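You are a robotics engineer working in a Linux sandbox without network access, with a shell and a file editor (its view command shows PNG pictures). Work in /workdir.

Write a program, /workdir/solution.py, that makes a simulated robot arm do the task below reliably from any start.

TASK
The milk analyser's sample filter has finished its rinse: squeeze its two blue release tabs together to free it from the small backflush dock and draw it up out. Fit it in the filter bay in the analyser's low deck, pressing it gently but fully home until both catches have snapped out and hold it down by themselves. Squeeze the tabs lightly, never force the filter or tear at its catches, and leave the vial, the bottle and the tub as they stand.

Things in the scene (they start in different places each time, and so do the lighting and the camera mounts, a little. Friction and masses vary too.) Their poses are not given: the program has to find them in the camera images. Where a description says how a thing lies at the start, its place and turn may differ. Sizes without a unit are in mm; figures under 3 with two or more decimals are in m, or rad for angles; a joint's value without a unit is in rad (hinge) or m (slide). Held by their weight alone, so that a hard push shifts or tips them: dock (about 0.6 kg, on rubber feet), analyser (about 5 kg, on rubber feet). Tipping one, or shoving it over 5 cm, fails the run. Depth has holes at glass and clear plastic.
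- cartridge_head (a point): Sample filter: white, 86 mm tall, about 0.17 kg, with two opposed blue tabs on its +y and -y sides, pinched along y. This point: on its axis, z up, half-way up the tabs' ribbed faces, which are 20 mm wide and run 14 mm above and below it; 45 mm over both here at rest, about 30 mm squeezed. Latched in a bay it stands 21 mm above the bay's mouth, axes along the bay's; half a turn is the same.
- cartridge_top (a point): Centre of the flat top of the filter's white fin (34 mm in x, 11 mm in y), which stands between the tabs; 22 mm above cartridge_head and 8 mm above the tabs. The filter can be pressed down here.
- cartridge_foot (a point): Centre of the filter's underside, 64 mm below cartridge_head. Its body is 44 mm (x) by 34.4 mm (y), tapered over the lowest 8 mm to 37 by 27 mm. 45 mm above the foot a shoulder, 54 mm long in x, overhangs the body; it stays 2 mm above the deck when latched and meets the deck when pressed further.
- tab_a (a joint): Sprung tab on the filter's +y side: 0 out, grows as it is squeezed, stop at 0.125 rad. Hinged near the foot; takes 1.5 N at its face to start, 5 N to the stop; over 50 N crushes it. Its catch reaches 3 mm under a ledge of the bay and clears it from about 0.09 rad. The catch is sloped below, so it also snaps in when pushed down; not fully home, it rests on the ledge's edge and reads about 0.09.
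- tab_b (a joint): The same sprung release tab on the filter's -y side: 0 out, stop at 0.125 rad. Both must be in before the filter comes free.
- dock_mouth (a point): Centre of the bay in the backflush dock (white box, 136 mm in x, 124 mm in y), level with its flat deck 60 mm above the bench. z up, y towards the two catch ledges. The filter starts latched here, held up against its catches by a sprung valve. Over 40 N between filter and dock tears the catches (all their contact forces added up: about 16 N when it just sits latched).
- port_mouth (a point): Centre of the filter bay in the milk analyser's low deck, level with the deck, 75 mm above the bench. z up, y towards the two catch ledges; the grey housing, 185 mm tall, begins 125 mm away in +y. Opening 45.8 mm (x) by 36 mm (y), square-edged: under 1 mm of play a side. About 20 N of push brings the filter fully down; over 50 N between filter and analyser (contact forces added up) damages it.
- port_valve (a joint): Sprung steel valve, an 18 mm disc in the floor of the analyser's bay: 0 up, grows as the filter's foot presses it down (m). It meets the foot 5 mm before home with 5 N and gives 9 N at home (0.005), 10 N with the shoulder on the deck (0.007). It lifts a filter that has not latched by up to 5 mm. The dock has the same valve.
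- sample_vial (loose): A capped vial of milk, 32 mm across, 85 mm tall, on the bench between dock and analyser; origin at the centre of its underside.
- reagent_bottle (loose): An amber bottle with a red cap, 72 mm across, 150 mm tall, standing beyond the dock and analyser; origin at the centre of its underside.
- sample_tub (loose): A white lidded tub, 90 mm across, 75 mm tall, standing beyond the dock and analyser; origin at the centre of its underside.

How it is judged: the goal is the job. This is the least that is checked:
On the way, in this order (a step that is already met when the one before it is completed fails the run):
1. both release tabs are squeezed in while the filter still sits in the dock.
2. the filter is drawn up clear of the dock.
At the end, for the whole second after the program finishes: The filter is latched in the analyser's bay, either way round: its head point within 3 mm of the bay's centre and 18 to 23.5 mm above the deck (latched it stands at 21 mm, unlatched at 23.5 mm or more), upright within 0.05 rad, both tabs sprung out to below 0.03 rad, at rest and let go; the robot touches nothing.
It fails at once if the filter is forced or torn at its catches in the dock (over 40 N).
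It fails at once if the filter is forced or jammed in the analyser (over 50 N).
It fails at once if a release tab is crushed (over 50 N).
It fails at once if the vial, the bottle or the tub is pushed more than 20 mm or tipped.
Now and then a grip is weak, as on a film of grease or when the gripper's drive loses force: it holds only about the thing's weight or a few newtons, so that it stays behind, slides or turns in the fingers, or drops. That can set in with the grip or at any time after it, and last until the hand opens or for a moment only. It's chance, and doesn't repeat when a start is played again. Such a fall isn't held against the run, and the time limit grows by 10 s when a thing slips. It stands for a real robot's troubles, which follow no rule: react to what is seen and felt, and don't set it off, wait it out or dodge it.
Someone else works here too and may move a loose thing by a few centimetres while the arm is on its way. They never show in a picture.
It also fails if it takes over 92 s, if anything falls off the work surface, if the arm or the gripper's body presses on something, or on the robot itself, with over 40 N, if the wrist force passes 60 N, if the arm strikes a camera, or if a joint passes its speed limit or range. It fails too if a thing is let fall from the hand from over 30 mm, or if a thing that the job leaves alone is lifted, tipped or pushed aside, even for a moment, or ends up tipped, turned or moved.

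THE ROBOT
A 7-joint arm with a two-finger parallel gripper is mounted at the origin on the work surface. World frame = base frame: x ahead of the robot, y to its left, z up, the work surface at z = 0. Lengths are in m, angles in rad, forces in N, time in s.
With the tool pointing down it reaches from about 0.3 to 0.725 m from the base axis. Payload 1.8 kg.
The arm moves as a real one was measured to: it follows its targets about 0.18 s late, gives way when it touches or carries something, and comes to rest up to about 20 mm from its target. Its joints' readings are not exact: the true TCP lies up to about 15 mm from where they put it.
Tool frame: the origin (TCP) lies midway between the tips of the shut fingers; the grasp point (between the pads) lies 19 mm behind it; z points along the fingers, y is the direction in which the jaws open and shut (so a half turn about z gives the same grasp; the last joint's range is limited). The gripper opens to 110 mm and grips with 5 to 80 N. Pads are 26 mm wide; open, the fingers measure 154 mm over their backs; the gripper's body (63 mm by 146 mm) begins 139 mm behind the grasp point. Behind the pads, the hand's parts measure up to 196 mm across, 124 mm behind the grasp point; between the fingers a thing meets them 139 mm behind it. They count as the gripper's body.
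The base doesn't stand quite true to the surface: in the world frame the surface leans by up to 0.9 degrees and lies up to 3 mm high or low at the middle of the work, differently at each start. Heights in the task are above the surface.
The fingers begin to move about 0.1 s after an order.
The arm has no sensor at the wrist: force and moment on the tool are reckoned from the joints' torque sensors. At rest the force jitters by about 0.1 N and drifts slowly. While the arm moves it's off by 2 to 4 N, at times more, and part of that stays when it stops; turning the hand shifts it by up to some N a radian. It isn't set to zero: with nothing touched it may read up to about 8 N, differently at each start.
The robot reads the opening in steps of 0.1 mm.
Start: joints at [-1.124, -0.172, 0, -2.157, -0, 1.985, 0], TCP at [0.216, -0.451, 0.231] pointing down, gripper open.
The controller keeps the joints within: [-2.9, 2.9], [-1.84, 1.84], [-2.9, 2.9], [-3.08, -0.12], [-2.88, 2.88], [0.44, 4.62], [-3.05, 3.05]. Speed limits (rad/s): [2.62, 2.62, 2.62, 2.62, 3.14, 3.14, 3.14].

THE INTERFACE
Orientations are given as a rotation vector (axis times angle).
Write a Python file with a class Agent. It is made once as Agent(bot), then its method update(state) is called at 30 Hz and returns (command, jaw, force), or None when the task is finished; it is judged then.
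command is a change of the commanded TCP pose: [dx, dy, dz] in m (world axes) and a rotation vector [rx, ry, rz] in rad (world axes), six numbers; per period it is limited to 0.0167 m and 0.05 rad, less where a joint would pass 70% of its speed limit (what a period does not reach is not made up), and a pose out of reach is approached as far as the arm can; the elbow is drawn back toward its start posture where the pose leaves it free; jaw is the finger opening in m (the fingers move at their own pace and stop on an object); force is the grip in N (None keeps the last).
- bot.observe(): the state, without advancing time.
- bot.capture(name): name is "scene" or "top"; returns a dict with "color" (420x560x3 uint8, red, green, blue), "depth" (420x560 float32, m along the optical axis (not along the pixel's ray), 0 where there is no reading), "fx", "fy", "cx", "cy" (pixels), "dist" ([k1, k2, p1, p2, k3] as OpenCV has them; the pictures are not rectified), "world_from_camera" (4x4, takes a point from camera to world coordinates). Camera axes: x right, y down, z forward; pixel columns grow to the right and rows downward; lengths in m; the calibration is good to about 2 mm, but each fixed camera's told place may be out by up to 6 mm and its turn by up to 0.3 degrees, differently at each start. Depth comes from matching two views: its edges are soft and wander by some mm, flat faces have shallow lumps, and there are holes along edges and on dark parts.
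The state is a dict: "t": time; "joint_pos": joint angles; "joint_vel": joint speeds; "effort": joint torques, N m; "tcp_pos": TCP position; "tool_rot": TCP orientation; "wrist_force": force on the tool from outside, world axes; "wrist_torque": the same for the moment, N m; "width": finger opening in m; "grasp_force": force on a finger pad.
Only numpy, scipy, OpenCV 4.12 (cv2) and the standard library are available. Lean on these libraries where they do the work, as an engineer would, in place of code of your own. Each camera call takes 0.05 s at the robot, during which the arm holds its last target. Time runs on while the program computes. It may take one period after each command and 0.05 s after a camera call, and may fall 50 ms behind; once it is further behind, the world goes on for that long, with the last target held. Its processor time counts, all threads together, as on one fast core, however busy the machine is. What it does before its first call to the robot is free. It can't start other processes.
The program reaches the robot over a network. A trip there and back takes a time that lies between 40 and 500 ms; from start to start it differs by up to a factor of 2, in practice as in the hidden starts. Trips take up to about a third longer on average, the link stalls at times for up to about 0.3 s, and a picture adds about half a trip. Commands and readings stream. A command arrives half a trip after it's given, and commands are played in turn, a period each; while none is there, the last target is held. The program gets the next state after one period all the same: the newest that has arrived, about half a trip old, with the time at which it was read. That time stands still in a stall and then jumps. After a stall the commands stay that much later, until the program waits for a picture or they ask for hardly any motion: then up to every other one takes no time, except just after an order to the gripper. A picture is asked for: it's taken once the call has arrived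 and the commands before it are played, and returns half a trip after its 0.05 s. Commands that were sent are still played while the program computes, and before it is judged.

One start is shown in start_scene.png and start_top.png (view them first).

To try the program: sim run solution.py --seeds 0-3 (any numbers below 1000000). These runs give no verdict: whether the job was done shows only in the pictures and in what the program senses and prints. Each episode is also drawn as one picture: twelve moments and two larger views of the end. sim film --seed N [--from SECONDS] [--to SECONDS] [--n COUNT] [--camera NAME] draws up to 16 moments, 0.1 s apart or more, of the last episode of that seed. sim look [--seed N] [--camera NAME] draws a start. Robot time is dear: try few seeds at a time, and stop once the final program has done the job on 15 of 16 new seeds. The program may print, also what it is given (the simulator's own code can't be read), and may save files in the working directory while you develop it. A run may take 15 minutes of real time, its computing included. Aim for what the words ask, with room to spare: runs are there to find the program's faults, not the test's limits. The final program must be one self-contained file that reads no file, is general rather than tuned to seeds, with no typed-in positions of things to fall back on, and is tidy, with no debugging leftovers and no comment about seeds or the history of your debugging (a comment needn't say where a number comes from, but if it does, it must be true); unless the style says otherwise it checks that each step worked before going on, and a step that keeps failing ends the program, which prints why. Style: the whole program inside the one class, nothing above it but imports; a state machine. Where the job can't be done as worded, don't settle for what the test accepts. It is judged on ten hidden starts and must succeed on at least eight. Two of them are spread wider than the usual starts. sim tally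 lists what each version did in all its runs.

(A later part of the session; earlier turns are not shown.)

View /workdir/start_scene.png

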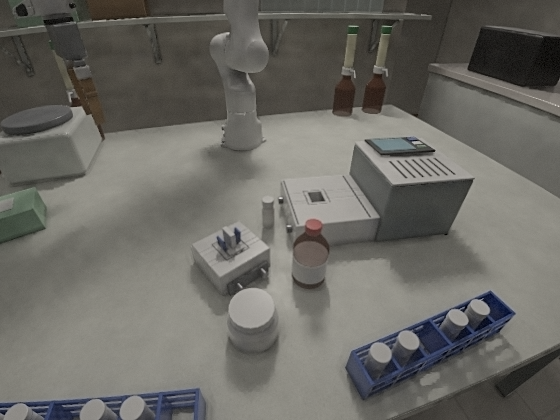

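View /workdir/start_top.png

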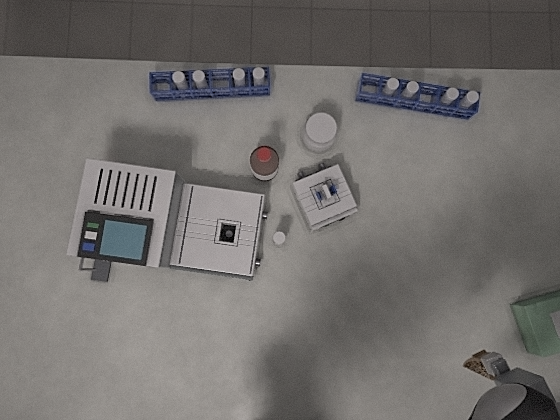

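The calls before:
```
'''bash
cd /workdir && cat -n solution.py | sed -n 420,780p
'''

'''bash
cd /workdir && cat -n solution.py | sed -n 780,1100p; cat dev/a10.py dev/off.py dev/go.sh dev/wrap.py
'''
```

```text
   420	        return self.now["tcp_pos"] + self.error[:3], rotation
   421	
   422	    @staticmethod
   423	    def level(bench, points):
   424	        return points[..., :2] @ bench[:2] + bench[2]
   425	
   426	    @staticmethod
   427	    def azimuth(vector):
   428	        return np.arctan2(vector[1], vector[0])
   429	
   430	    def upright_hand(self, position):
   431	        """Pointing down, with the last joint in the middle of its range."""
   432	        return Rot.from_euler("z", self.azimuth(position)) * self.DOWN
   433	
   434	    def mouth(self, name):
   435	        pose = self.bay[name]
   436	        axes = Rot.from_rotvec([self.bench[1], -self.bench[0], 0]) * Rot.from_euler("z", pose[2])
   437	        return np.r_[pose[:2], self.level(self.bench, pose) + self.deck[name]], axes
   438	
   439	    def height(self, name):
   440	        mouth, axes = self.mouth(name)
   441	        return axes.inv().apply(self.hand()[0] - mouth)[2]
   442	
   443	    def over(self, name, height):
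   444	        """The hand's pose with its fingertips at a height over a bay."""
   445	        mouth, axes = self.mouth(name)
   446	        return mouth + axes.apply([0, 0, height]), axes * self.DOWN
   447	
   448	    def foot_over(self, name, height):
   449	        """The hand's pose with the held filter's foot at a height over a bay."""
   450	        position, rotation = self.over(name, height)
   451	        rotation = rotation * self.lean
   452	        return position - rotation.apply(self.foot), rotation
   453	
   454	    def obliqueness(self, position, rotation):
   455	        """How far the hand's front is turned away from the scene camera."""
   456	        return self.azimuth(rotation.apply([1, 0, 0])) - self.azimuth(self.eye - position)
   457	
   458	    def facing(self, position, rotation, wanted=None):
   459	        """The pose turned to a wanted obliqueness, or else only as far as sighting the hand needs."""
   460	        angle = self.obliqueness(position, rotation)
   461	        if wanted is None:
   462	            wanted = min(abs(angle), 0.75 / (1 + self.failures["the hand is not to be seen"]))
   463	        return position, Rot.from_euler("z", np.copysign(wanted, angle) - angle) * rotation
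   464	
   465	    def tallest_between(self, start, end):
   466	        way = (end - start)[:2]
   467	        points = self.obstacles[:, :2] - start[:2]
   468	        along = np.clip(points @ way / (way @ way + 1e-9), 0, 1)
   469	        near = np.linalg.norm(points - along[:, None] * way, axis=1) < 0.085
   470	        return np.sort(self.obstacles[near, 2])[-8]
   471	
   472	    def has_room(self, position, rotation):
   473	        """Whether the arm reaches a pose, and the open hand can be lowered to it without meeting anything."""
   474	        wrist = position - rotation.apply([0, 0, 0.34])
   475	        if not 0.3 < np.linalg.norm(wrist - [0, 0, 0.333]) < 0.75:
   476	            return False
   477	        near = self.obstacles[np.linalg.norm(self.obstacles[:, :2] - position[:2], axis=1) < 0.45]
   478	        columns = np.vstack([near * [1, 1, share] for share in (1, 0.75, 0.5, 0.25)])
   479	        x, y, z = rotation.inv().apply(columns - position).T
   480	        backs = self.jaw / 2 + np.interp(-z, *self.FINGER_BACK)
   481	        fingers = (-z < 0.115) & (np.abs(x) < 0.014) & (np.abs(y) < backs)
   482	        body = (-z > 0.115) & (np.abs(x) < 0.04) & (np.abs(y) < 0.09)
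   483	        arm = (-z > 0.23) & (np.hypot(x - 0.015, y) < 0.085)
   484	        return np.sum((z < 0) & (z > -0.43) & (fingers | body | arm)) < 4
   485	
   486	    # ------------------------------------------------------------------ motion
   487	
   488	    def command(self):
   489	        """The command is the goal plus a lead, which works off the arm's friction and sag or gives way sideways."""
   490	        position, rotation = self.goal
   491	        travel = np.abs(position - self.goals[0][0])
   492	        if self.fresh and self.yielding:
   493	            side = self.force()[:2]
   494	            self.lead[:2] += 0.003 * self.DT * (side - np.clip(side, -1.5, 1.5))
   495	        elif self.fresh and travel.max() < 0.02:
   496	            miss = self.miss(self.goals[0])
   497	            slack = np.repeat([0.0004, 0.003], 3)
   498	            stuck = np.r_[np.abs(self.velocity()) < 0.001, [False] * 3]
   499	            rate = np.clip(1.8 * miss + 0.003 * np.sign(miss) * stuck, -40 * slack, 40 * slack)
   500	            free = (travel < 0.001) & (self.force() * np.sign(miss[:3]) > -6) & [True, True, not self.pushing]
   501	            steady = (rotation * self.goals[0][1].inv()).magnitude() < 0.01
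   502	            self.lead += self.DT * rate * (np.r_[free, [steady] * 3] & (np.abs(miss) > slack))
   503	        limit = np.repeat([0.03, 0.1], 3)
   504	        self.lead = np.clip(self.lead, -limit, limit)
   505	        self.goals.append(self.goal)
   506	        shift = position + self.lead[:3] - self.sent[0]
   507	        turn = (Rot.from_rotvec(self.lead[3:]) * rotation * self.sent[1].inv()).as_rotvec()
   508	        shift *= min(1, 0.016 / (np.linalg.norm(shift) + 1e-9))
   509	        turn *= min(1, 0.045 / (np.linalg.norm(turn) + 1e-9))
   510	        self.sent = (self.sent[0] + shift, Rot.from_rotvec(turn) * self.sent[1])
   511	        return np.r_[shift, turn]
   512	
   513	    def miss(self, goal):
   514	        turn = goal[1] * Rot.from_rotvec(self.now["tool_rot"]).inv()
   515	        return np.r_[goal[0] - self.now["tcp_pos"], turn.as_rotvec()]
   516	
   517	    def velocity(self):
   518	        first, last = self.readings[0], self.readings[-1]
   519	        return (last["tcp_pos"] - first["tcp_pos"]) / max(last["t"] - first["t"], self.DT)
   520	
   521	    def tare(self):
   522	        """Note force and lead while the hand touches nothing."""
   523	        self.zero = np.mean([reading["wrist_force"] for reading in self.readings], axis=0)
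   524	        self.free_lead = self.lead[:2].copy()
   525	
   526	    def force(self):
   527	        return np.mean([self.readings[-i]["wrist_force"] for i in (1, 2, 3)], axis=0) - self.zero
   528	
   529	    def bumped(self):
   530	        return self.force()[2] > 7
   531	
   532	    def squeezed(self):
   533	        return 0.024 < self.now["width"] < 0.031
   534	
   535	    def empty(self):
   536	        return self.now["width"] < 0.006
   537	
   538	    def wait(self, seconds):
   539	        for _ in range(round(seconds / self.DT)):
   540	            yield
   541	
   542	    def ramp_jaw(self, opening, speed):
   543	        start = self.now["width"] if self.jaw == 0 else self.jaw
   544	        for jaw in np.linspace(start, opening, 2 + int(abs(opening - start) / speed / self.DT)):
   545	            self.jaw = jaw
   546	            yield
   547	
   548	    def move(self, position, rotation, speed, until=lambda: False):
   549	        """Take the hand to a true pose."""
   550	        yield from self.glide(position - self.error[:3], Rot.from_rotvec(-self.error[3:]) * rotation, speed, until)
   551	
   552	    def glide(self, position, rotation, speed, until=lambda: False):
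   553	        """Take the goal smoothly to a pose in the arm's own readings, or stop short once `until()` holds.
   554	
   555	        The turn is split into the base's swing and the rest, so the last joint never takes the way round its limit.
   556	        """
   557	        start, start_rotation = self.goal
   558	        swing = np.array([0, 0, self.azimuth(position) - self.azimuth(start)])
   559	        turn = (Rot.from_rotvec(-swing) * rotation * start_rotation.inv()).as_rotvec()
   560	        angle = max(np.linalg.norm(turn), np.linalg.norm(turn + swing))
   561	        seconds = max(np.linalg.norm(position - start) / speed, angle / 0.8)
   562	        for share in np.linspace(0, 1, 6 + int(seconds / self.DT))[1:]:
   563	            if until():
   564	                return
   565	            share = share * share * (3 - 2 * share)
   566	            turned = Rot.from_rotvec(share * swing) * Rot.from_rotvec(share * turn)
   567	            self.goal = (start + share * (position - start), turned * start_rotation)
   568	            yield
   569	
   570	    def settle(self, tolerance, seconds):
   571	        """Wait, for a limited time, until the hand rests at the goal."""
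   572	        for _ in self.wait(seconds):
   573	            miss = np.abs(self.miss(self.goal)) / np.repeat([1, 8], 3)
   574	            if miss.max() < tolerance and np.abs(self.velocity()).max() < 2 * tolerance:
   575	                return
   576	            yield
   577	
   578	    def push(self, name, force, floor, speed, until=lambda: False):
   579	        """Go down a bay's axis until the hand is held up by the force, or has come down to the floor height."""
   580	        down = self.mouth(name)[1].apply([0, 0, -1])
   581	        held, self.pushing = 0, True
   582	        for _ in self.wait(6):
   583	            lacking = force - self.force()[2]
   584	            held = held + 1 if lacking < 1.2 and abs(self.velocity()[2]) < 0.0015 else 0
   585	            if held > 4 or self.height(name) < floor or until():
   586	                return
   587	            if self.fresh:
   588	                self.goal = (self.goal[0] + np.clip(0.0035 * lacking, -speed, speed) * self.DT * down, self.goal[1])
   589	            yield
   590	
   591	    def unload(self):
   592	        """After a push, bring the goal back up to where the hand is held, and the sideways lead back with it."""
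   593	        start, lead = self.goal[0], self.lead[:2].copy()
   594	        rise = max(self.now["tcp_pos"][2] - start[2], 0) if self.pushing else 0
   595	        for share in np.linspace(0, 1, 1 + int(rise / 0.04 / self.DT))[1:]:
   596	            self.goal = (start + [0, 0, share * rise], self.goal[1])
   597	            self.lead[:2] = lead + share * (self.free_lead - lead)
   598	            yield
   599	
   600	    def back_off(self, name, height, speed=0.06):
   601	        """Take the load off, then rise along a bay's axis."""
   602	        yield from self.unload()
   603	        self.pushing = self.yielding = False
   604	        self.lead[2] = max(self.lead[2], 0.007)    # about what the arm's friction takes on the way up
   605	        rise = self.mouth(name)[1].apply([0, 0, height - self.height(name)])
   606	        yield from self.glide(self.goal[0] + rise, self.goal[1], speed)
   607	
   608	    # ------------------------------------------------------------------ sight: pictures and bays
   609	
   610	    def look(self, camera, count=1):
   611	        """The mean of a few pictures."""
   612	        shots = [self.bot.capture(camera) for _ in range(count)]
   613	        self.now = self.bot.observe()
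   614	        depth = np.array([shot["depth"] for shot in shots])
   615	        seen = (depth > 0).sum(0)
   616	        color = np.mean([shot["color"] for shot in shots], axis=0, dtype=np.float32)
   617	        return dict(shots[0], camera=camera, color=color, grey=color.mean(2),
   618	                    depth=np.where(seen > 0, depth.sum(0) / np.maximum(seen, 1), np.nan))
   619	
   620	    def cloud(self, view):
   621	        if view["camera"] not in self.rays:
   622	            rows, columns = np.indices(view["depth"].shape, dtype=np.float32)
   623	            lens = np.array([[view["fx"], 0, view["cx"]], [0, view["fy"], view["cy"]], [0, 0, 1]])
   624	            rays = cv2.undistortPoints(np.dstack([columns, rows]).reshape(-1, 1, 2), lens, view["dist"])
   625	            self.rays[view["camera"]] = np.dstack([rays.reshape(*rows.shape, 2), np.ones_like(rows)])
   626	        pose = view["world_from_camera"]
   627	        return (self.rays[view["camera"]] * view["depth"][..., None]) @ pose[:3, :3].T + pose[:3, 3]
   628	
   629	    @staticmethod
   630	    def project(view, points):
   631	        pose = view["world_from_camera"]
   632	        local = (points - pose[:3, 3]) @ pose[:3, :3]
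   633	        ray = local[..., :2] / local[..., 2:]
   634	        r2 = (ray ** 2).sum(-1, keepdims=True)
   635	        k1, k2, _, _, k3 = view["dist"]
   636	        return ray * (1 + r2 * (k1 + r2 * (k2 + r2 * k3))) * [view["fx"], view["fy"]] + [view["cx"], view["cy"]]
   637	
   638	    @staticmethod
   639	    def sample(image, pixels):
   640	        return ndimage.map_coordinates(image, [pixels[..., 1], pixels[..., 0]], order=1, mode="nearest")
   641	
   642	    def flatten(self, view, image, bench, height, xs, ys):
   643	        """An image as if seen square on, in the plane at a height above the bench; also the plane's grid."""
   644	        grid = np.dstack(np.meshgrid(xs, ys, indexing="ij"))
   645	        pixels = self.project(view, np.dstack([grid, self.level(bench, grid) + height]))
   646	        return cv2.remap(image.astype(np.float32), pixels.astype(np.float32), None, cv2.INTER_CUBIC), grid
   647	
   648	    @staticmethod
   649	    def blueness(color):
   650	        return (color[..., 2] - color[..., 0]) / (color.mean(-1) + 20)
   651	
   652	    @staticmethod
   653	    def fit_bench(cloud):
   654	        """The bench's plane: z = a x + b y + c."""
   655	        points = cloud[::2, ::2].reshape(-1, 3)
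   656	        points = points[(np.abs(points - [0.515, 0, 0]) < [0.265, 0.45, 0.03]).all(1)]
   657	        design = np.c_[points[:, :2], np.ones(len(points))]
   658	        keep = np.ones(len(points), bool)
   659	        for band in (0.015, 0.008, 0.005, 0.005, 0.004):
   660	            plane = np.linalg.lstsq(design[keep], points[keep, 2], rcond=None)[0]
   661	            keep = np.abs(design @ plane - points[:, 2]) < band
   662	        return plane
   663	
   664	    def spot_bay(self, view, cloud, name):
   665	        """Roughly where the top camera sees a bay: blue tabs, or a dark hole, ringed by a deck of the right height."""
   666	        bench, deck = self.top_bench, self.deck[name]
   667	        area = np.arange(0.2, 0.85, 0.002), np.arange(-0.6, 0.6, 0.002)
   668	        color, grid = self.flatten(view, view["color"], bench, deck, *area)
   669	        at_height = np.abs(cloud[..., 2] - self.level(bench, cloud) - deck) < 0.008
   670	        flat, _ = self.flatten(view, at_height, bench, deck, *area)
   671	        radius = np.hypot(*np.mgrid[-26:27, -26:27]) * 0.002
   672	        ring = ((radius > 0.036) & (radius < 0.052)).astype(np.float32)
   673	        ring /= ring.sum()
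   674	        if name == "dock":
   675	            cue = cv2.GaussianBlur(np.clip(self.blueness(color) - 0.15, 0, 0.3), (0, 0), 8)
   676	        else:
   677	            grey = color.mean(2)
   678	            cue = 1 - cv2.blur(grey, (15, 15)) / (cv2.filter2D(grey, -1, ring) + 5)
   679	        return grid.reshape(-1, 2)[np.argmax(cue * (cv2.filter2D(flat, -1, ring) > 0.7))]
   680	
   681	    def spot_tabs(self, view, bench, guess, span, deck=0.060):
   682	        """The rough (x, y, yaw) of a filter in a bay near a guess, from the blue of its tabs; or None."""
   683	        steps = np.arange(-span, span, 0.001)
   684	        color, grid = self.flatten(view, view["color"], bench, deck + 0.021, guess[0] + steps, guess[1] + steps)
   685	        blue = self.blueness(color)
   686	        blue -= np.median(blue)
   687	        strong = np.sort(blue, axis=None)[-100]
   688	        if strong < 0.06:
   689	            return None
   690	        ray = view["world_from_camera"][:2, 3] - guess[:2]
   691	        axes = np.array([ray, [-ray[1], ray[0]]]) / np.linalg.norm(ray)
   692	        points = grid[blue > 0.5 * strong]
   693	        yaw = self.azimuth(np.linalg.eigh(np.cov(points.T))[1][:, -1]) % np.pi - np.pi / 2
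   694	        return np.r_[np.percentile(points @ axes.T, [4, 96], axis=0).mean(0) @ axes, yaw]
   695	
   696	    def fit_bay(self, view, bench, name, guess, span, turn):
   697	        """A bay's (x, y, yaw) from the marks on its deck, searched round a guess, and how well they show."""
   698	        half = 0.14 + span
   699	        steps = np.arange(-half, half, 0.001)
   700	        grey, _ = self.flatten(view, view["grey"], bench, self.deck[name], guess[0] + steps, guess[1] + steps)
   701	        image = np.log(np.maximum(grey, 0) + 10)
   702	        eye = view["world_from_camera"][:3, 3] - [*guess[:2], self.deck[name]]
   703	
   704	        def marks(count, yaw):
   705	            """Points inside, on and outside each mark, without those that the docked filter hides."""
   706	            points, kinds = [], []
   707	            for axis, place, length, kind in self.MARKS[name]:
   708	                line = np.c_[np.full(count, place), np.linspace(-length, length, count)]
   709	                across = [np.sign(place) * (0.003 if kind == self.LINE else 0.0015), 0]
   710	                points.append(np.array([line - across, line, line + across])[..., ::1 - 2 * axis])
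   711	                kinds += [kind] * count
   712	            points, shown = np.concatenate(points, axis=1), np.ones(len(kinds), bool)
   713	            if name == "dock":
   714	                ray = Rot.from_rotvec([0, 0, -yaw]).apply(eye)[:2] / eye[2]
   715	                for height, *extent in ((0.005, 0.029, 0.02), (0.012, 0.019, 0.025), (0.022, 0.019, 0.025),
   716	                                        (0.034, 0.019, 0.027), (0.043, 0.019, 0.008)):
   717	                    shown &= (np.abs(points[1] + height * ray) > extent).any(1)
   718	            return points[:, shown], np.array(kinds)[shown]
   719	
   720	        def cells(points, yaw):
   721	            return (points @ np.array([[np.cos(yaw), np.sin(yaw)], [-np.sin(yaw), np.cos(yaw)]]) + half) * 1000
   722	
   723	        def contrast(inside, on, outside, kinds, lopsided):
   724	            step = outside - inside
   725	            line = (inside + outside) / 2 - on - lopsided * np.abs(step)
   726	            edge = np.where(kinds == self.HOLE, step, np.abs(step) / 2)
   727	            return np.maximum(np.where(kinds == self.LINE, line, edge), 0)
   728	
   729	        wide = span > 0.02
   730	        reach = np.arange(-int(span * 1000), int(span * 1000) + 1, 2 if wide else 1)
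   731	        shifts = np.dstack(np.meshgrid(reach, reach)).reshape(-1, 2)
   732	        stride, best = [len(steps), 1], -1
   733	        for yaw in guess[2] + np.arange(-turn, turn + 1e-6, 0.04):
   734	            points, kinds = marks(7 if wide else 15, yaw)
   735	            index = (np.rint(cells(points, yaw)).astype(int) @ stride)[:, None] + (shifts @ stride)[:, None]
   736	            score = np.sqrt(np.minimum(contrast(*image.ravel()[index], kinds, 0.5), 0.15) + 0.01).mean(1)
   737	            if score.max() > best:
   738	                best, start = score.max(), np.r_[shifts[score.argmax()], 50 * yaw]
   739	        points, kinds = marks(25, start[2] / 50)
   740	
   741	        def cost(x):
   742	            values = self.sample(image.T, cells(points, x[2] / 50) + x[:2])
   743	            return -np.arcsinh(contrast(*values, kinds, 0.25) / 0.05).mean()
   744	
   745	        simplex = start + np.vstack([np.zeros(3), np.eye(3)])
   746	        fit = optimize.minimize(cost, start, method="Nelder-Mead", options=dict(initial_simplex=simplex, xatol=0.03))
   747	        return np.r_[guess[:2] + fit.x[:2] / 1000, fit.x[2] / 50], -fit.fun
   748	
   749	    def sight_dock(self, top, scene, guess):
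   750	        """Place the dock, with the filter in it. The scene camera looks along its x, so it gives only y."""
   751	        tabs = self.spot_tabs(top, self.top_bench, guess, 0.06)
   752	        if tabs is None:
   753	            return False
   754	        pose, quality = self.fit_bay(top, self.top_bench, "dock", tabs, 0.009, 0.4)
   755	        if quality < 1.0:
   756	            return False
   757	        pose += self.top_shift
   758	        from_scene, quality = self.fit_bay(scene, self.bench, "dock", pose, 0.008, 0)
   759	        if quality > 0.55:
   760	            across = np.array([-np.sin(pose[2]), np.cos(pose[2]), 0])
   761	            pose += across * (across @ (from_scene - pose))
   762	        self.bay["dock"], self.docked_tabs = pose, self.spot_tabs(scene, self.bench, pose, 0.09)
   763	        return self.docked_tabs is not None
   764	
   765	    def dock_moved(self, scene):
   766	        tabs = self.spot_tabs(scene, self.bench, self.bay["dock"], 0.09)
   767	        return tabs is None or np.linalg.norm((tabs - self.docked_tabs)[:2]) > 0.007
   768	
   769	    def sight_port(self, view):
   770	        pose, quality = self.fit_bay(view, self.bench, "port", self.bay["port"], 0.06, 0.2)
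   771	        if quality < 0.9:
   772	            return False
   773	        self.bay["port"] = pose
   774	        return True
   775	
   776	    def top_points(self, top):
   777	        """The top camera's cloud, brought into line with the scene camera's."""
   778	        cloud = self.cloud(top) + self.top_shift
   779	        cloud[..., 2] += self.level(self.bench - self.top_bench, cloud)
   780	        return cloud
```

```text
   780	        return cloud
   781	
   782	    def map_obstacles(self, top, without=None):
   783	        """Note what stands about, without the filter if the ends of its axis are given."""
   784	        glass = ndimage.binary_opening(np.isnan(top["depth"]), np.ones((5, 5)))
   785	        unit = self.cloud(dict(top, depth=np.ones_like(top["depth"])))
   786	        eye_height = top["world_from_camera"][2, 3]
   787	        shoulder = (eye_height - 0.125) / (eye_height - unit[..., 2])    # glass is taken to be the bottle's shoulder
   788	        depth = np.where(glass, shoulder, top["depth"])
   789	        points = self.top_points(dict(top, depth=depth)).reshape(-1, 3)
   790	        points = points[np.isfinite(points[:, 2])]
   791	        if without is not None:
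   792	            apart = np.linalg.norm(points[:, None, :2] - np.linspace(*without, 9)[:, :2], axis=2).min(1)
   793	            points = points[(apart > 0.037) | (points[:, 2] > without[1][2] + 0.028)]
   794	        self.obstacles = points
   795	
   796	    # ------------------------------------------------------------------ sight: the hand
   797	
   798	    def hand_outline(self, view, position, rotation):
   799	        """Tool-frame points on the hand's outline, their outward normals in the picture, and which are on the body."""
   800	        half_gap = self.now["width"] / 2
   801	        eye = rotation.inv().apply(view["world_from_camera"][:3, 3] - position)
   802	        parts = []
   803	
   804	        def pixels(points):
   805	            return self.project(view, rotation.apply(points) + position)
   806	
   807	        def add(near, far, along, outward, on_body=False):
   808	            """Of two parallel edges, keep the one that lies further out."""
   809	            if len(near):
   810	                origin = pixels(near)
   811	                normal = (pixels(near + 0.002 * np.array(along)) - origin)[:, ::-1] * [1, -1]
   812	                normal /= np.linalg.norm(normal, axis=1, keepdims=True)
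   813	                normal *= np.sign((normal * (pixels(near + 0.002 * np.array(outward)) - origin)).sum(1, keepdims=True))
   814	                beyond = ((pixels(far) - origin) * normal).sum(1, keepdims=True) > 0
   815	                parts.append((np.where(beyond, far, near), normal, np.full(len(near), on_body)))
   816	
   817	        def points(*columns):
   818	            return np.column_stack(np.broadcast_arrays(*columns))
   819	
   820	        for side in (-1, 1):
   821	            up = np.arange(0.007, 0.07, 0.003)
   822	            back = side * (half_gap + np.interp(up, *self.FINGER_BACK))
   823	            add(*(points(x, back, -up) for x in (self.FINGER_HALF, -self.FINGER_HALF)),
   824	                points(0, np.gradient(back, up), -1), [0, side, 0])
   825	            up = np.arange(0.007 if half_gap > 0.025 else 0.045, 0.105, 0.003)
   826	            if half_gap - self.FINGER_HALF * abs(eye[1] / eye[0]) > 0.004:    # daylight shows between the fingers
   827	                add(*(points(x, side * (half_gap + 0.0006), -up) for x in (self.FINGER_HALF, -self.FINGER_HALF)),
   828	                    [0, 0, -1], [0, -side, 0])
   829	            root = points(0.0137, side * (half_gap + np.arange(0.017, 0.034, 0.002)), -self.FINGER_ROOT)
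   830	            add(root, root, [0, 1, 0], [0, 0, -1])
   831	        across = np.arange(-0.068, 0.069, 0.003)
   832	        behind = np.abs(across[:, None] - np.array([0.01, 0.025, 0.04]) * eye[1] / eye[0]) - half_gap
   833	        edge = points(self.BODY_FACE, across[((behind < 0.004) | (behind > 0.046)).all(1)], -self.BODY_START)
   834	        add(edge, edge, [0, 1, 0], [0, 0, 1], True)
   835	        return (np.concatenate(column) for column in zip(*parts))
   836	
   837	    def sight_hand(self, view, spread):
   838	        """Update the error of the arm's readings from the fingers' outline and the depth of the gripper's face.
   839	
   840	        `spread` says how far each of the error's six parts may be from what it was.
   841	        """
   842	        reported, reported_rotation = self.now["tcp_pos"], Rot.from_rotvec(self.now["tool_rot"])
   843	        azimuth = self.azimuth(reported)
   844	        swing = Rot.from_rotvec([0, 0, 0 if self.error_azimuth is None else azimuth - self.error_azimuth])
   845	        prior = swing.apply(self.error.reshape(2, 3)).ravel()    # joint errors swing round with the base
   846	        self.error, self.error_azimuth = prior, azimuth
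   847	        color = cv2.GaussianBlur(view["color"], (0, 0), 0.6)
   848	        finger_cue, body_cue = color[..., 2] - 0.45 * color[..., 0], 0.5 * color.mean(2)
   849	        cloud, camera = self.cloud(view), view["world_from_camera"]
   850	        face = np.array([[self.BODY_FACE, y, -z]
   851	                         for y in np.arange(-0.055, 0.056, 0.005) for z in np.arange(0.17, 0.205, 0.005)])
   852	
   853	        def pose(error):
   854	            return reported + error[:3], Rot.from_rotvec(error[3:]) * reported_rotation
   855	
   856	        def pixels(error, points):
   857	            position, rotation = pose(error)
   858	            return self.project(view, rotation.apply(points) + position)
   859	
   860	        def rise(cue, at, normal):
   861	            return self.sample(cue, at + 0.75 * normal) - self.sample(cue, at - 0.75 * normal)
   862	
   863	        error = prior.copy()
   864	        points, normals, on_body = self.hand_outline(view, *pose(error))
   865	        shifts = np.mgrid[-15:16, -15:16].reshape(2, -1).T
   866	        score = np.clip(rise(finger_cue, pixels(error, points[~on_body]) + shifts[:, None], normals[~on_body]), -25, 25)
   867	        distance = (reported - camera[:3, 3]) @ camera[:3, 2]
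   868	        error[:3] += camera[:3, :2] @ shifts[score.mean(1).argmax()] * distance / view["fx"]
   869	        for reach in (3, 2, 2):
   870	            points, normals, on_body = self.hand_outline(view, *pose(error))
   871	            offsets = np.arange(-reach, reach + 0.01, 0.25)
   872	            expected = pixels(error, points)
   873	            probes = expected[:, None] + offsets[:, None] * normals[:, None]
   874	            slope = np.where(on_body[:, None], *(rise(cue, probes, normals[:, None]) for cue in (body_cue, finger_cue)))
   875	            weight = np.maximum(slope - 0.6 * slope.max(1, keepdims=True), 1e-9)
   876	            weight *= np.abs(offsets - offsets[slope.argmax(1), None]) < 1.3
   877	            edges = expected + (weight @ offsets / weight.sum(1))[:, None] * normals
   878	            found = slope.max(1) > 4
   879	            column, row = np.clip(np.rint(pixels(error, face)).astype(int), 0, np.array(cloud.shape[1::-1]) - 1).T
   880	            seen = cloud[row, column]
   881	            seen = seen[np.isfinite(seen[:, 0])]
   882	
   883	            def residuals(error):
   884	                position, rotation = pose(error)
   885	                return np.r_[((pixels(error, points) - edges) * normals).sum(1) * found / 0.4,
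   886	                             (rotation.inv().apply(seen - position)[:, 0] - self.BODY_FACE) / 0.004]
   887	
   888	            def robust(error):
   889	                data = residuals(error)
   890	                return np.r_[data / (1 + data ** 2 / 4) ** 0.25, 2 * (error - prior) / spread]
   891	
   892	            error = optimize.least_squares(robust, error, x_scale=0.01, max_nfev=10).x
   893	        if np.mean(found & (np.abs(residuals(error)[:len(found)]) < 2)) < 0.5:
   894	            return False
   895	        self.error = error
   896	        return True
   897	
   898	    # ------------------------------------------------------------------ sight: the filter
   899	
   900	    def filter_model(self, tabs=(0, 0), above=-1):
   901	        """The filter's parts about its foot, each as its faces' (corners, normals, shades).
   902	
   903	        `tabs` are the angles of tab a and tab b; faces that reach below `above` are left out.
   904	        """
   905	        def face(axis, side, low, high, shade):
   906	            u, v = (axis + 1) % 3, (axis + 2) % 3
   907	            corners = np.zeros((4, 3))
   908	            corners[:, axis] = high[axis] if side > 0 else low[axis]
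   909	            corners[:, u], corners[:, v] = [low[u], high[u], high[u], low[u]], [low[v], low[v], high[v], high[v]]
   910	            return corners / 1000, side * np.eye(3)[axis], shade
   911	
   912	        def box(low, high, shade=None):
   913	            return [face(axis, side, low, high, shade or axis) for axis in range(3) for side in (-1, 1)]
   914	
   915	        body, shoulder, tab = box((-22, -17.2, 4), (22, 17.2, 45)), box((-27, -17.2, 45), (27, 17.2, 48)), {}
   916	        for side, angle in zip((1, -1), tabs):
   917	            body.append(face(1, side, (-10, -14, 7), (10, 14, 45), self.BLUE))    # lies in a recess
   918	            body += [face(0, side, (-22, -12.5, z - 1.1), (22, 12.5, z + 1.1), self.SLOT) for z in range(14, 39, 6)]
   919	            low, high = sorted((9 * side, 17.2 * side))
   920	            shoulder += [face(1, side, (-10, -17.2, 45), (10, 17.2, 48), self.BLUE),
   921	                         face(2, 1, (-10, low, 45), (10, high, 48), self.BLUE)]
   922	            low, high = sorted((10.5 * side, 13.2 * side))
   923	            swing, hinge = Rot.from_euler("x", side * (angle - 0.125)), [0, side * 0.012, 0.004]
   924	            tab[side] = [(swing.apply(corners - hinge) + hinge, swing.apply(normal), shade)
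   925	                         for corners, normal, shade in box((-10, low, 48), (10, high, 78), self.BLUE)]
   926	        foot, fin = box((-19.5, -14.5, 0), (19.5, 14.5, 4)), box((-17, -5.5, 48), (17, 5.5, 86))
   927	        parts = foot, body, shoulder, tab[-1], fin, tab[1]
   928	        parts = [[np.array(column) for column in zip(*part)] for part in parts]
   929	        return [[column[part[0][..., 2].min(1) > above] for column in part] for part in parts]
   930	
   931	    def matcher(self, view, centre, radius, grey_share=0.25):
   932	        """A function that tells how badly a drawing of the filter explains the picture round a point.
   933	
   934	        Each shade's brightness is fitted, so the lighting does not matter. The fingers are masked out.
   935	        Shadows mislead the grey picture but not the blue one, so over a wide area the grey counts for less.
   936	        """
   937	        camera = view["world_from_camera"]
   938	        size = 2 * int(radius * view["fx"] / ((centre - camera[:3, 3]) @ camera[:3, 2]))
   939	        last_corner = np.array(view["grey"].shape[::-1]) - size
   940	        corner = np.clip(self.project(view, centre).astype(int) - size // 2, 0, last_corner)
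   941	        color = cv2.GaussianBlur(view["color"][corner[1]:corner[1] + size, corner[0]:corner[0] + size], (0, 0), 0.6)
   942	        mask = np.ones((size, size), np.uint8)
   943	        hand_position, hand_rotation = self.hand()
   944	        for side in (-1, 1):
   945	            finger = [[x, side * (self.now["width"] / 2 + y), -up]
   946	                      for up, back in zip(*self.FINGER_BACK) for y in (-0.001, back + 0.003) for x in (-0.015, 0.015)]
   947	            outline = np.rint(self.project(view, hand_rotation.apply(finger) + hand_position) - corner)
   948	            cv2.fillConvexPoly(mask, cv2.convexHull(outline.astype(np.int32)), 0)
   949	        keep = mask > 0
   950	        grey, blue = np.log(color.mean(2) + 20)[keep], self.blueness(color)[keep]
   951	
   952	        def mismatch(parts, position, rotation):
   953	            matrix = rotation.as_matrix()
   954	            eye = (camera[:3, 3] - position) @ matrix
   955	            lower, upper = parts[:3], parts[3:][::1 if eye[1] > 0 else -1]
   956	            canvas = np.full((3 * size, 3 * size), self.BACKDROP, np.uint8)
   957	            for corners, normals, shades in lower + upper if eye[2] > 0.046 else upper + lower[::-1]:    # far to near
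   958	                shown = ((eye - corners[:, 0]) * normals).sum(1) > 0
   959	                pixels = (self.project(view, corners[shown] @ matrix.T + position) - corner) * 3 + 1
   960	                for polygon, shade in zip(np.rint(pixels * 16).astype(np.int32), shades[shown]):
   961	                    cv2.fillConvexPoly(canvas, polygon, int(shade), shift=4)
   962	            cover = [cv2.resize(np.float32(canvas == shade), (size, size), interpolation=cv2.INTER_AREA)
   963	                     for shade in range(6)]
   964	            tint = cv2.GaussianBlur(cover[self.BLUE], (0, 0), 1.6)[keep]
   965	            cover = [cv2.GaussianBlur(layer, (0, 0), 0.8)[keep] for layer in cover]
   966	            cost = 0
   967	            for seen, basis, scale, share in ((grey, cover, 0.1, grey_share), (blue, [tint, 1 - tint], 0.05, 1)):
   968	                design = np.array(basis, float)
   969	                weights = np.linalg.solve(design @ design.T + 1e-3 * np.eye(len(design)), design @ seen)
   970	                cost += share * np.log1p(((weights @ design - seen) / scale) ** 2).sum()
   971	            return cost
   972	
   973	        return mismatch
   974	
   975	    @staticmethod
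   976	    def descend(cost, start, steps, count):
   977	        """A local minimum of a cost and its value, within a count of evaluations."""
   978	        steps, zeros = np.array(steps), np.zeros(len(steps))
   979	        options = dict(initial_simplex=np.vstack([zeros, np.eye(len(steps))]) - 0.25, xatol=0.1, fatol=1, maxfev=count)
   980	        fit = optimize.minimize(lambda x: cost(start + x * steps), zeros, method="Nelder-Mead", options=options)
   981	        return start + fit.x * steps, fit.fun
   982	
   983	    def seated_cost(self, mismatch, name, tabs, rise):
   984	        """How badly the picture fits a filter in a bay with these tab angles, this far above its latched height."""
   985	        mouth, axes = self.mouth(name)
   986	        parts = self.filter_model(tabs, self.FOOT_DEPTH - rise)
   987	
   988	        def cost(offset):
   989	            foot = mouth + axes.apply([*offset, rise - self.FOOT_DEPTH])
   990	            return mismatch(parts, foot, axes) + 3 * np.sum((offset / 0.001) ** 2)
   991	
   992	        return self.descend(cost, np.zeros(2), [0.0015, 0.0015], 30)[1]
   993	
   994	    def latched(self, view):
   995	        """Whether the picture fits a latched filter clearly better than any other."""
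   996	        mismatch = self.matcher(view, self.mouth("port")[0] + [0, 0, 0.02], 0.045, grey_share=1)
   997	        cases = ((0, 0), 0), ((0.09, 0), 0.003), ((0, 0.09), 0.003), ((0.09, 0.09), 0.004), ((0.02, 0.02), 0.012)
   998	        costs = [self.seated_cost(mismatch, "port", tabs, rise) for tabs, rise in cases]
   999	        return costs[0] + 60 < min(costs[1:])
  1000	
  1001	    def sight_held(self, view):
  1002	        """Measure the filter's place between the pads again; it can slide along them and turn between them."""
  1003	        position, rotation = self.hand()
  1004	        mismatch = self.matcher(view, position + rotation.apply([0, 0, 0.025]), 0.07)
  1005	        parts = self.filter_model([np.interp(self.now["width"], [0.029, 0.045], [0.125, 0])] * 2)
  1006	
  1007	        def in_hand(x):
  1008	            """Foot and lean for a slide (x, z) of the head and a turn about it."""
  1009	            turn = Rot.from_euler("y", x[2])
  1010	            return turn.apply([0, 0, 0.064]) + [x[0], 0, x[1] - 0.012], turn.inv()
  1011	
  1012	        def cost(x):
  1013	            foot, lean = in_hand(x)
  1014	            unlikely = 6 * np.log1p((x[2] / 0.03) ** 2)
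  1015	            return mismatch(parts, position + rotation.apply(foot), rotation * lean.inv() * self.DOWN) + unlikely
  1016	
  1017	        starts = [np.array([self.foot[0], slide, turn])
  1018	                  for slide in np.arange(-0.006, 0.03, 0.005) for turn in np.arange(-0.45, 0.46, 0.15)]
  1019	        fits = [self.descend(cost, start, [0.002, 0.003, 0.06], 70) for start in sorted(starts, key=cost)[:2]]
  1020	        self.foot, self.lean = in_hand(min(fits, key=lambda fit: fit[1])[0])
  1021	
  1022	    def spot_filter(self, top):
  1023	        """The middle of the blue that is within reach and not on the analyser's housing, or None."""
  1024	        cloud = self.top_points(top)
  1025	        mouth, axes = self.mouth("port")
  1026	        x, y, z = np.moveaxis((cloud - mouth) @ axes.as_matrix(), 2, 0)
  1027	        possible = (np.linalg.norm(cloud[..., :2], axis=2) < 0.77) & ~((np.abs(x) < 0.16) & (y > 0.12) & (z > 0.05))
  1028	        blue = self.blueness(cv2.GaussianBlur(top["color"], (0, 0), 0.7))
  1029	        blue = np.maximum(blue - np.median(blue) - 0.1, 0) * possible
  1030	        peak = np.unravel_index(cv2.GaussianBlur(blue, (0, 0), 8).argmax(), blue.shape)
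  1031	        near = (np.hypot(*(np.indices(blue.shape) - np.reshape(peak, (2, 1, 1)))) < 24) & (blue > 0)
  1032	        return np.average(cloud[near], axis=0, weights=blue[near]) if near.sum() > 15 else None
  1033	
  1034	    def fit_filter(self, top, scene, spot):
  1035	        """How the filter near a spot of blue rests, and its foot's pose."""
  1036	        seen_from = top["world_from_camera"].copy()
  1037	        seen_from[:3, 3] += self.top_shift + [0, 0, self.level(self.bench - self.top_bench, spot)]
  1038	        from_top = self.matcher(dict(top, world_from_camera=seen_from), spot, 0.07)
  1039	        from_scene = self.matcher(scene, spot - [0, 0, 0.015], 0.075)
  1040	        support, sunk = self.level(self.bench, spot), None
  1041	        for name, (low, high) in self.DECK_EXTENT.items():
  1042	            mouth, axes = self.mouth(name)
  1043	            local = axes.inv().apply(spot - mouth)
  1044	            if np.all(local[:2] > low) and np.all(local[:2] < high):
  1045	                support, sunk = support + self.deck[name], name if np.linalg.norm(local[:2]) < 0.015 else None
  1046	
  1047	        def pose(rest, base, x):
  1048	            """x is the place of the filter's middle, and its heading."""
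  1049	            rotation = Rot.from_euler("z", x[2]) * self.RESTS[rest][0]
  1050	            return np.r_[x[:2] - rotation.apply([0, 0, 0.045])[:2], base + self.RESTS[rest][1]], rotation
  1051	
  1052	        def fit(rest, base, parts, headings):
  1053	            def cost(x):
  1054	                astray = np.linalg.norm(x[:2] - middle(x[2])) / 0.01
  1055	                return sum(match(parts, *pose(rest, base, x)) for match in (from_top, from_scene)) + 20 * astray ** 4
  1056	
  1057	            def middle(heading):
  1058	                back = 0.015 if rest == "on an end" else 0    # there the blue shows mostly at the head
  1059	                return spot[:2] - back * np.array([np.cos(heading), np.sin(heading)])
  1060	
  1061	            starts = [np.r_[middle(heading), heading] for heading in headings]
  1062	            fits = [self.descend(cost, start, [0.005, 0.005, 0.15], 55) for start in sorted(starts, key=cost)[:3]]
  1063	            return *min(fits, key=lambda fit: fit[1])[::-1], rest, base, parts
  1064	
  1065	        whole = self.filter_model()
  1066	        fits = [fit(rest, support, whole, np.arange(0, np.pi if rest == "upright" else 2 * np.pi, np.pi / 8))
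  1067	                for rest in self.RESTS]
  1068	        cost, x, rest, base, parts = min(fits, key=lambda fit: fit[0])
  1069	        if sunk:
  1070	            cases = ((0, 0), 0), ((0.09, 0.09), 0.005), ((0.02, 0.02), 0.012), ((0, 0), 0.02)
  1071	            tabs, rise = min(cases, key=lambda case: self.seated_cost(from_scene, sunk, *case))
  1072	            parts_shown = self.filter_model(tabs, self.FOOT_DEPTH - rise)
  1073	            seated = fit("upright", support + rise - self.FOOT_DEPTH, parts_shown, [self.bay[sunk][2]])
  1074	            if seated[0] < cost:
  1075	                mouth, axes = self.mouth(sunk)
  1076	                return f"in the {sunk}", mouth + axes.apply([0, 0, rise - self.FOOT_DEPTH]), axes
  1077	        # The top camera has the last word along the scene camera's line of sight, the scene camera across it.
  1078	        x, _ = self.descend(lambda x: from_top(parts, *pose(rest, base, x)), x, [0.002, 0.002, 0.04], 40)
  1079	        sideways = self.azimuth(self.eye - spot) + np.pi / 2
  1080	        shifts = np.outer(np.arange(-7, 8) / 1000, [np.cos(sideways), np.sin(sideways), 0])
  1081	        x = x + min(shifts, key=lambda shift: from_scene(parts, *pose(rest, base, x + shift)) + 1e6 * shift @ shift)
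  1082	        return rest, *pose(rest, base, x)
from off import *
import time
def replay(d):
    a=solution.Agent(FB(d['views'][0]['now'])); V=iter(d['views'][:2]); a.look=lambda c,n=1: next(V)['view']
    g=a.survey()
    try:
        while True: next(g)
    except StopIteration as e: assert e.value=='approach'
    return a
if __name__=='__main__':
  ims=[]
  for id in('1216122','1242989','1228746','1220796','1252198','1247095'):
    d=load(id); a=replay(d); V=d['views'][-2:] if d['views'][-1]['state']=='carry' else d['views'][:2]
    top,scene=[r['view'] for r in V]; a.now=V[0]['now']; t=time.time()
    print(id,a.sight_port(scene)); spot=a.spot_filter(top); rest,p,R=a.fit_filter(top,scene,spot); print(spot*1e3,rest,p*1e3,'%.1f s'%(time.time()-t))
    a.map_obstacles(top,(p,p+R.apply([0,0,.086]))); a.fallen=p,R
    if 'on' in rest:
        pl=a.plan_standing(); print('  plan',pl and [(x[0]*1e3,x[1].apply([0,0,1])) for x in pl],'%.1f s'%(time.time()-t))
    col=[]
    for v,sh in((top,-a.top_shift),(scene,0)):
        u0=a.project(v,spot).astype(int)-30;Z=5
        im=cv2.resize(np.clip(v['color'][u0[1]:u0[1]+60,u0[0]:u0[0]+60,::-1]*1.4,0,255).astype(np.uint8),None,fx=Z,fy=Z,interpolation=cv2.INTER_CUBIC)
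        for c,n,s in a.filter_model()[1:]:
            for q in c[:6]: cv2.polylines(im,[((a.project(v,R.apply(q)+p+sh)-u0+.5)*Z).astype(np.int32)],True,(0,255,0),1)
        col.append(im)
    ims.append(np.vstack(col))
  cv2.imwrite('pics/v.png',np.hstack(ims))
  for id in IDS:
    d=load(id); a=replay(d); o=[]
    for r in d['views']:
        if r['state']=='release' or r is d['views'][-1] and r['state']=='press':
            a.bay=r['bay'];a.now=r['now'];a.error=r['error']; o.append((bool(a.latched(r['view'])),(a.spot_tabs(r['view'],a.bench,a.bay['port'],.06,.075)-a.bay['port'])[:2]*1e3))
    for r in d['views'][2:]:
        if r['state']=='aim' and abs(a.obliqueness(r['now']['tcp_pos'],Rot.from_rotvec(r['now']['tool_rot'])))>.6:
            a.now=r['now'];a.error=r['error'];a.foot=r['foot'];a.sight_held(r['view']);o.append(((a.foot-r['foot'])*1e3,round(a.lean.as_rotvec()[1],2)));break
    print(id,a.bay['dock']*1e3,a.top_shift*1e3,'%.3f'%a.tallest_between(a.mouth('dock')[0],a.mouth('port')[0]),o)
import pickle,sys,glob,numpy as np,cv2
sys.path.insert(0,'/workdir')
from scipy.spatial.transform import Rotation as Rot
import solution
np.set_printoptions(precision=1,suppress=True,linewidth=200,formatter={'float':lambda x:'%5.1f'%x})
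class FB:
    def __init__(s,n): s.n=n
    def observe(s): return s.n
def load(id):
    d=pickle.load(open('/workdir/data/r%s.pkl'%id,'rb'))
    for r in d['views']:
        v=r['view']; v['color']=v['color'].astype(np.float32); v['grey']=v['color'].mean(2)
    return d
def agent(r):
    a=solution.Agent(FB(r['now'])); a.error=r['error'].copy(); a.bay=dict(r['bay']); a.bench=r['bench']; a.foot=r['foot']; a.lean=r['lean']; return a
IDS=[f.split('/r')[-1][:-4] for f in sorted(glob.glob('/workdir/data/r*.pkl'))]
cd /workdir; cat solution.py dev/wrap.py > dev/run.py; sim run dev/run.py --seeds $1

import pickle as _pk
_A=Agent
class Agent(_A):
    def __init__(s,bot):
        s._log=[]; s._views=[]; s._last=None; s._id=None
        np.set_printoptions(precision=1,suppress=True,linewidth=200)
        _A.__init__(s,bot)
    def look(s,camera,count=1):
        v=_A.look(s,camera,count)
        if s._id is None: s._id=int(v['world_from_camera'][2,3]*1e6); print('id',s._id)
        s._views.append(dict(view=dict({k:x for k,x in v.items() if k!='grey'},color=v['color'].astype(np.float16),depth=v['depth'].astype(np.float32)),now=s.now,state=s.state,error=s.error.copy(),bay={k:x.copy() for k,x in s.bay.items()},bench=getattr(s,'bench',None),foot=getattr(s,'foot',None),lean=getattr(s,'lean',None)))
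        return v
    def sight_hand(s,view,spread):
        r=_A.sight_hand(s,view,spread); s._views[-1]['error']=s.error.copy(); print('   hand',r,s.error*1e3); return r
    def fit_bay(s,view,bench,name,*a):
        r=_A.fit_bay(s,view,bench,name,*a); print('   bay',view['camera'],name,r[0]*1e3,'%.2f'%r[1],(r[0]-a[0])*1e3); return r
    _hit=None
    def _fault(s,r):
        f=globals().get('FAULT'); t=s.now['t']
        if f and s._hit is None:
            h=s._rel()
            if f=='carry' and s.state=='carry' and np.linalg.norm(s.hand()[0][:2]-s.bay['dock'][:2])>FRAC*np.linalg.norm((s.bay['port']-s.bay['dock'])[:2]): s._hit=t
            if f=='dock' and s.state=='draw': s._hit=t
            if f=='port' and s.state=='aim' and h[2]<.068: s._hit=t
            if f=='miss' and s.state=='aim': s._hit=-9; s.foot=s.foot+[-.010,0,0]
            if f=='slide' and s.state=='aim': s._hit=-9; s.foot=s.foot-[0,0,.018]
        if getattr(s,'_sl',0): s._sl-=1; r=(r[0],.06,r[2])
        if s._hit is not None and t<s._hit+(1.3 if f=='dock' else .5): r=(r[0],.06,r[2])
        return r
    def _rel(s):
        if s.bench is None or 'port' not in s.bay: return np.zeros(6)
        p,R=s.hand(); n=min(s.bay,key=lambda n:np.linalg.norm(s.bay[n][:2]-p[:2])); m,A=s.mouth(n)
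        return np.r_[A.inv().apply(p-m),(A.inv()*R*s.DOWN.inv()).as_rotvec()]
    def update(s,st):
        try: r=_A.update(s,st)
        except Exception:
            import traceback; print(traceback.format_exc()); r=None
        if r is not None: r=s._fault(r)
        if s.state!=s._last:
            s._last=s.state; print('%.1f'%st['t'],s.state,s._rel()*1e3,'w %.1f'%(st['width']*1e3),s.force(),'' if s.foot is None else s.foot*1e3)
        s._log.append(dict(st,state=s.state,rel=s._rel(),miss=s.miss(s.goal),lead=s.lead.copy(),F=s.force(),jaw=s.jaw,y=s.yielding))
        if r is None: _pk.dump(dict(log=s._log,views=s._views),open('/workdir/data/r%d.pkl'%s._id,'wb'))
        return r
```

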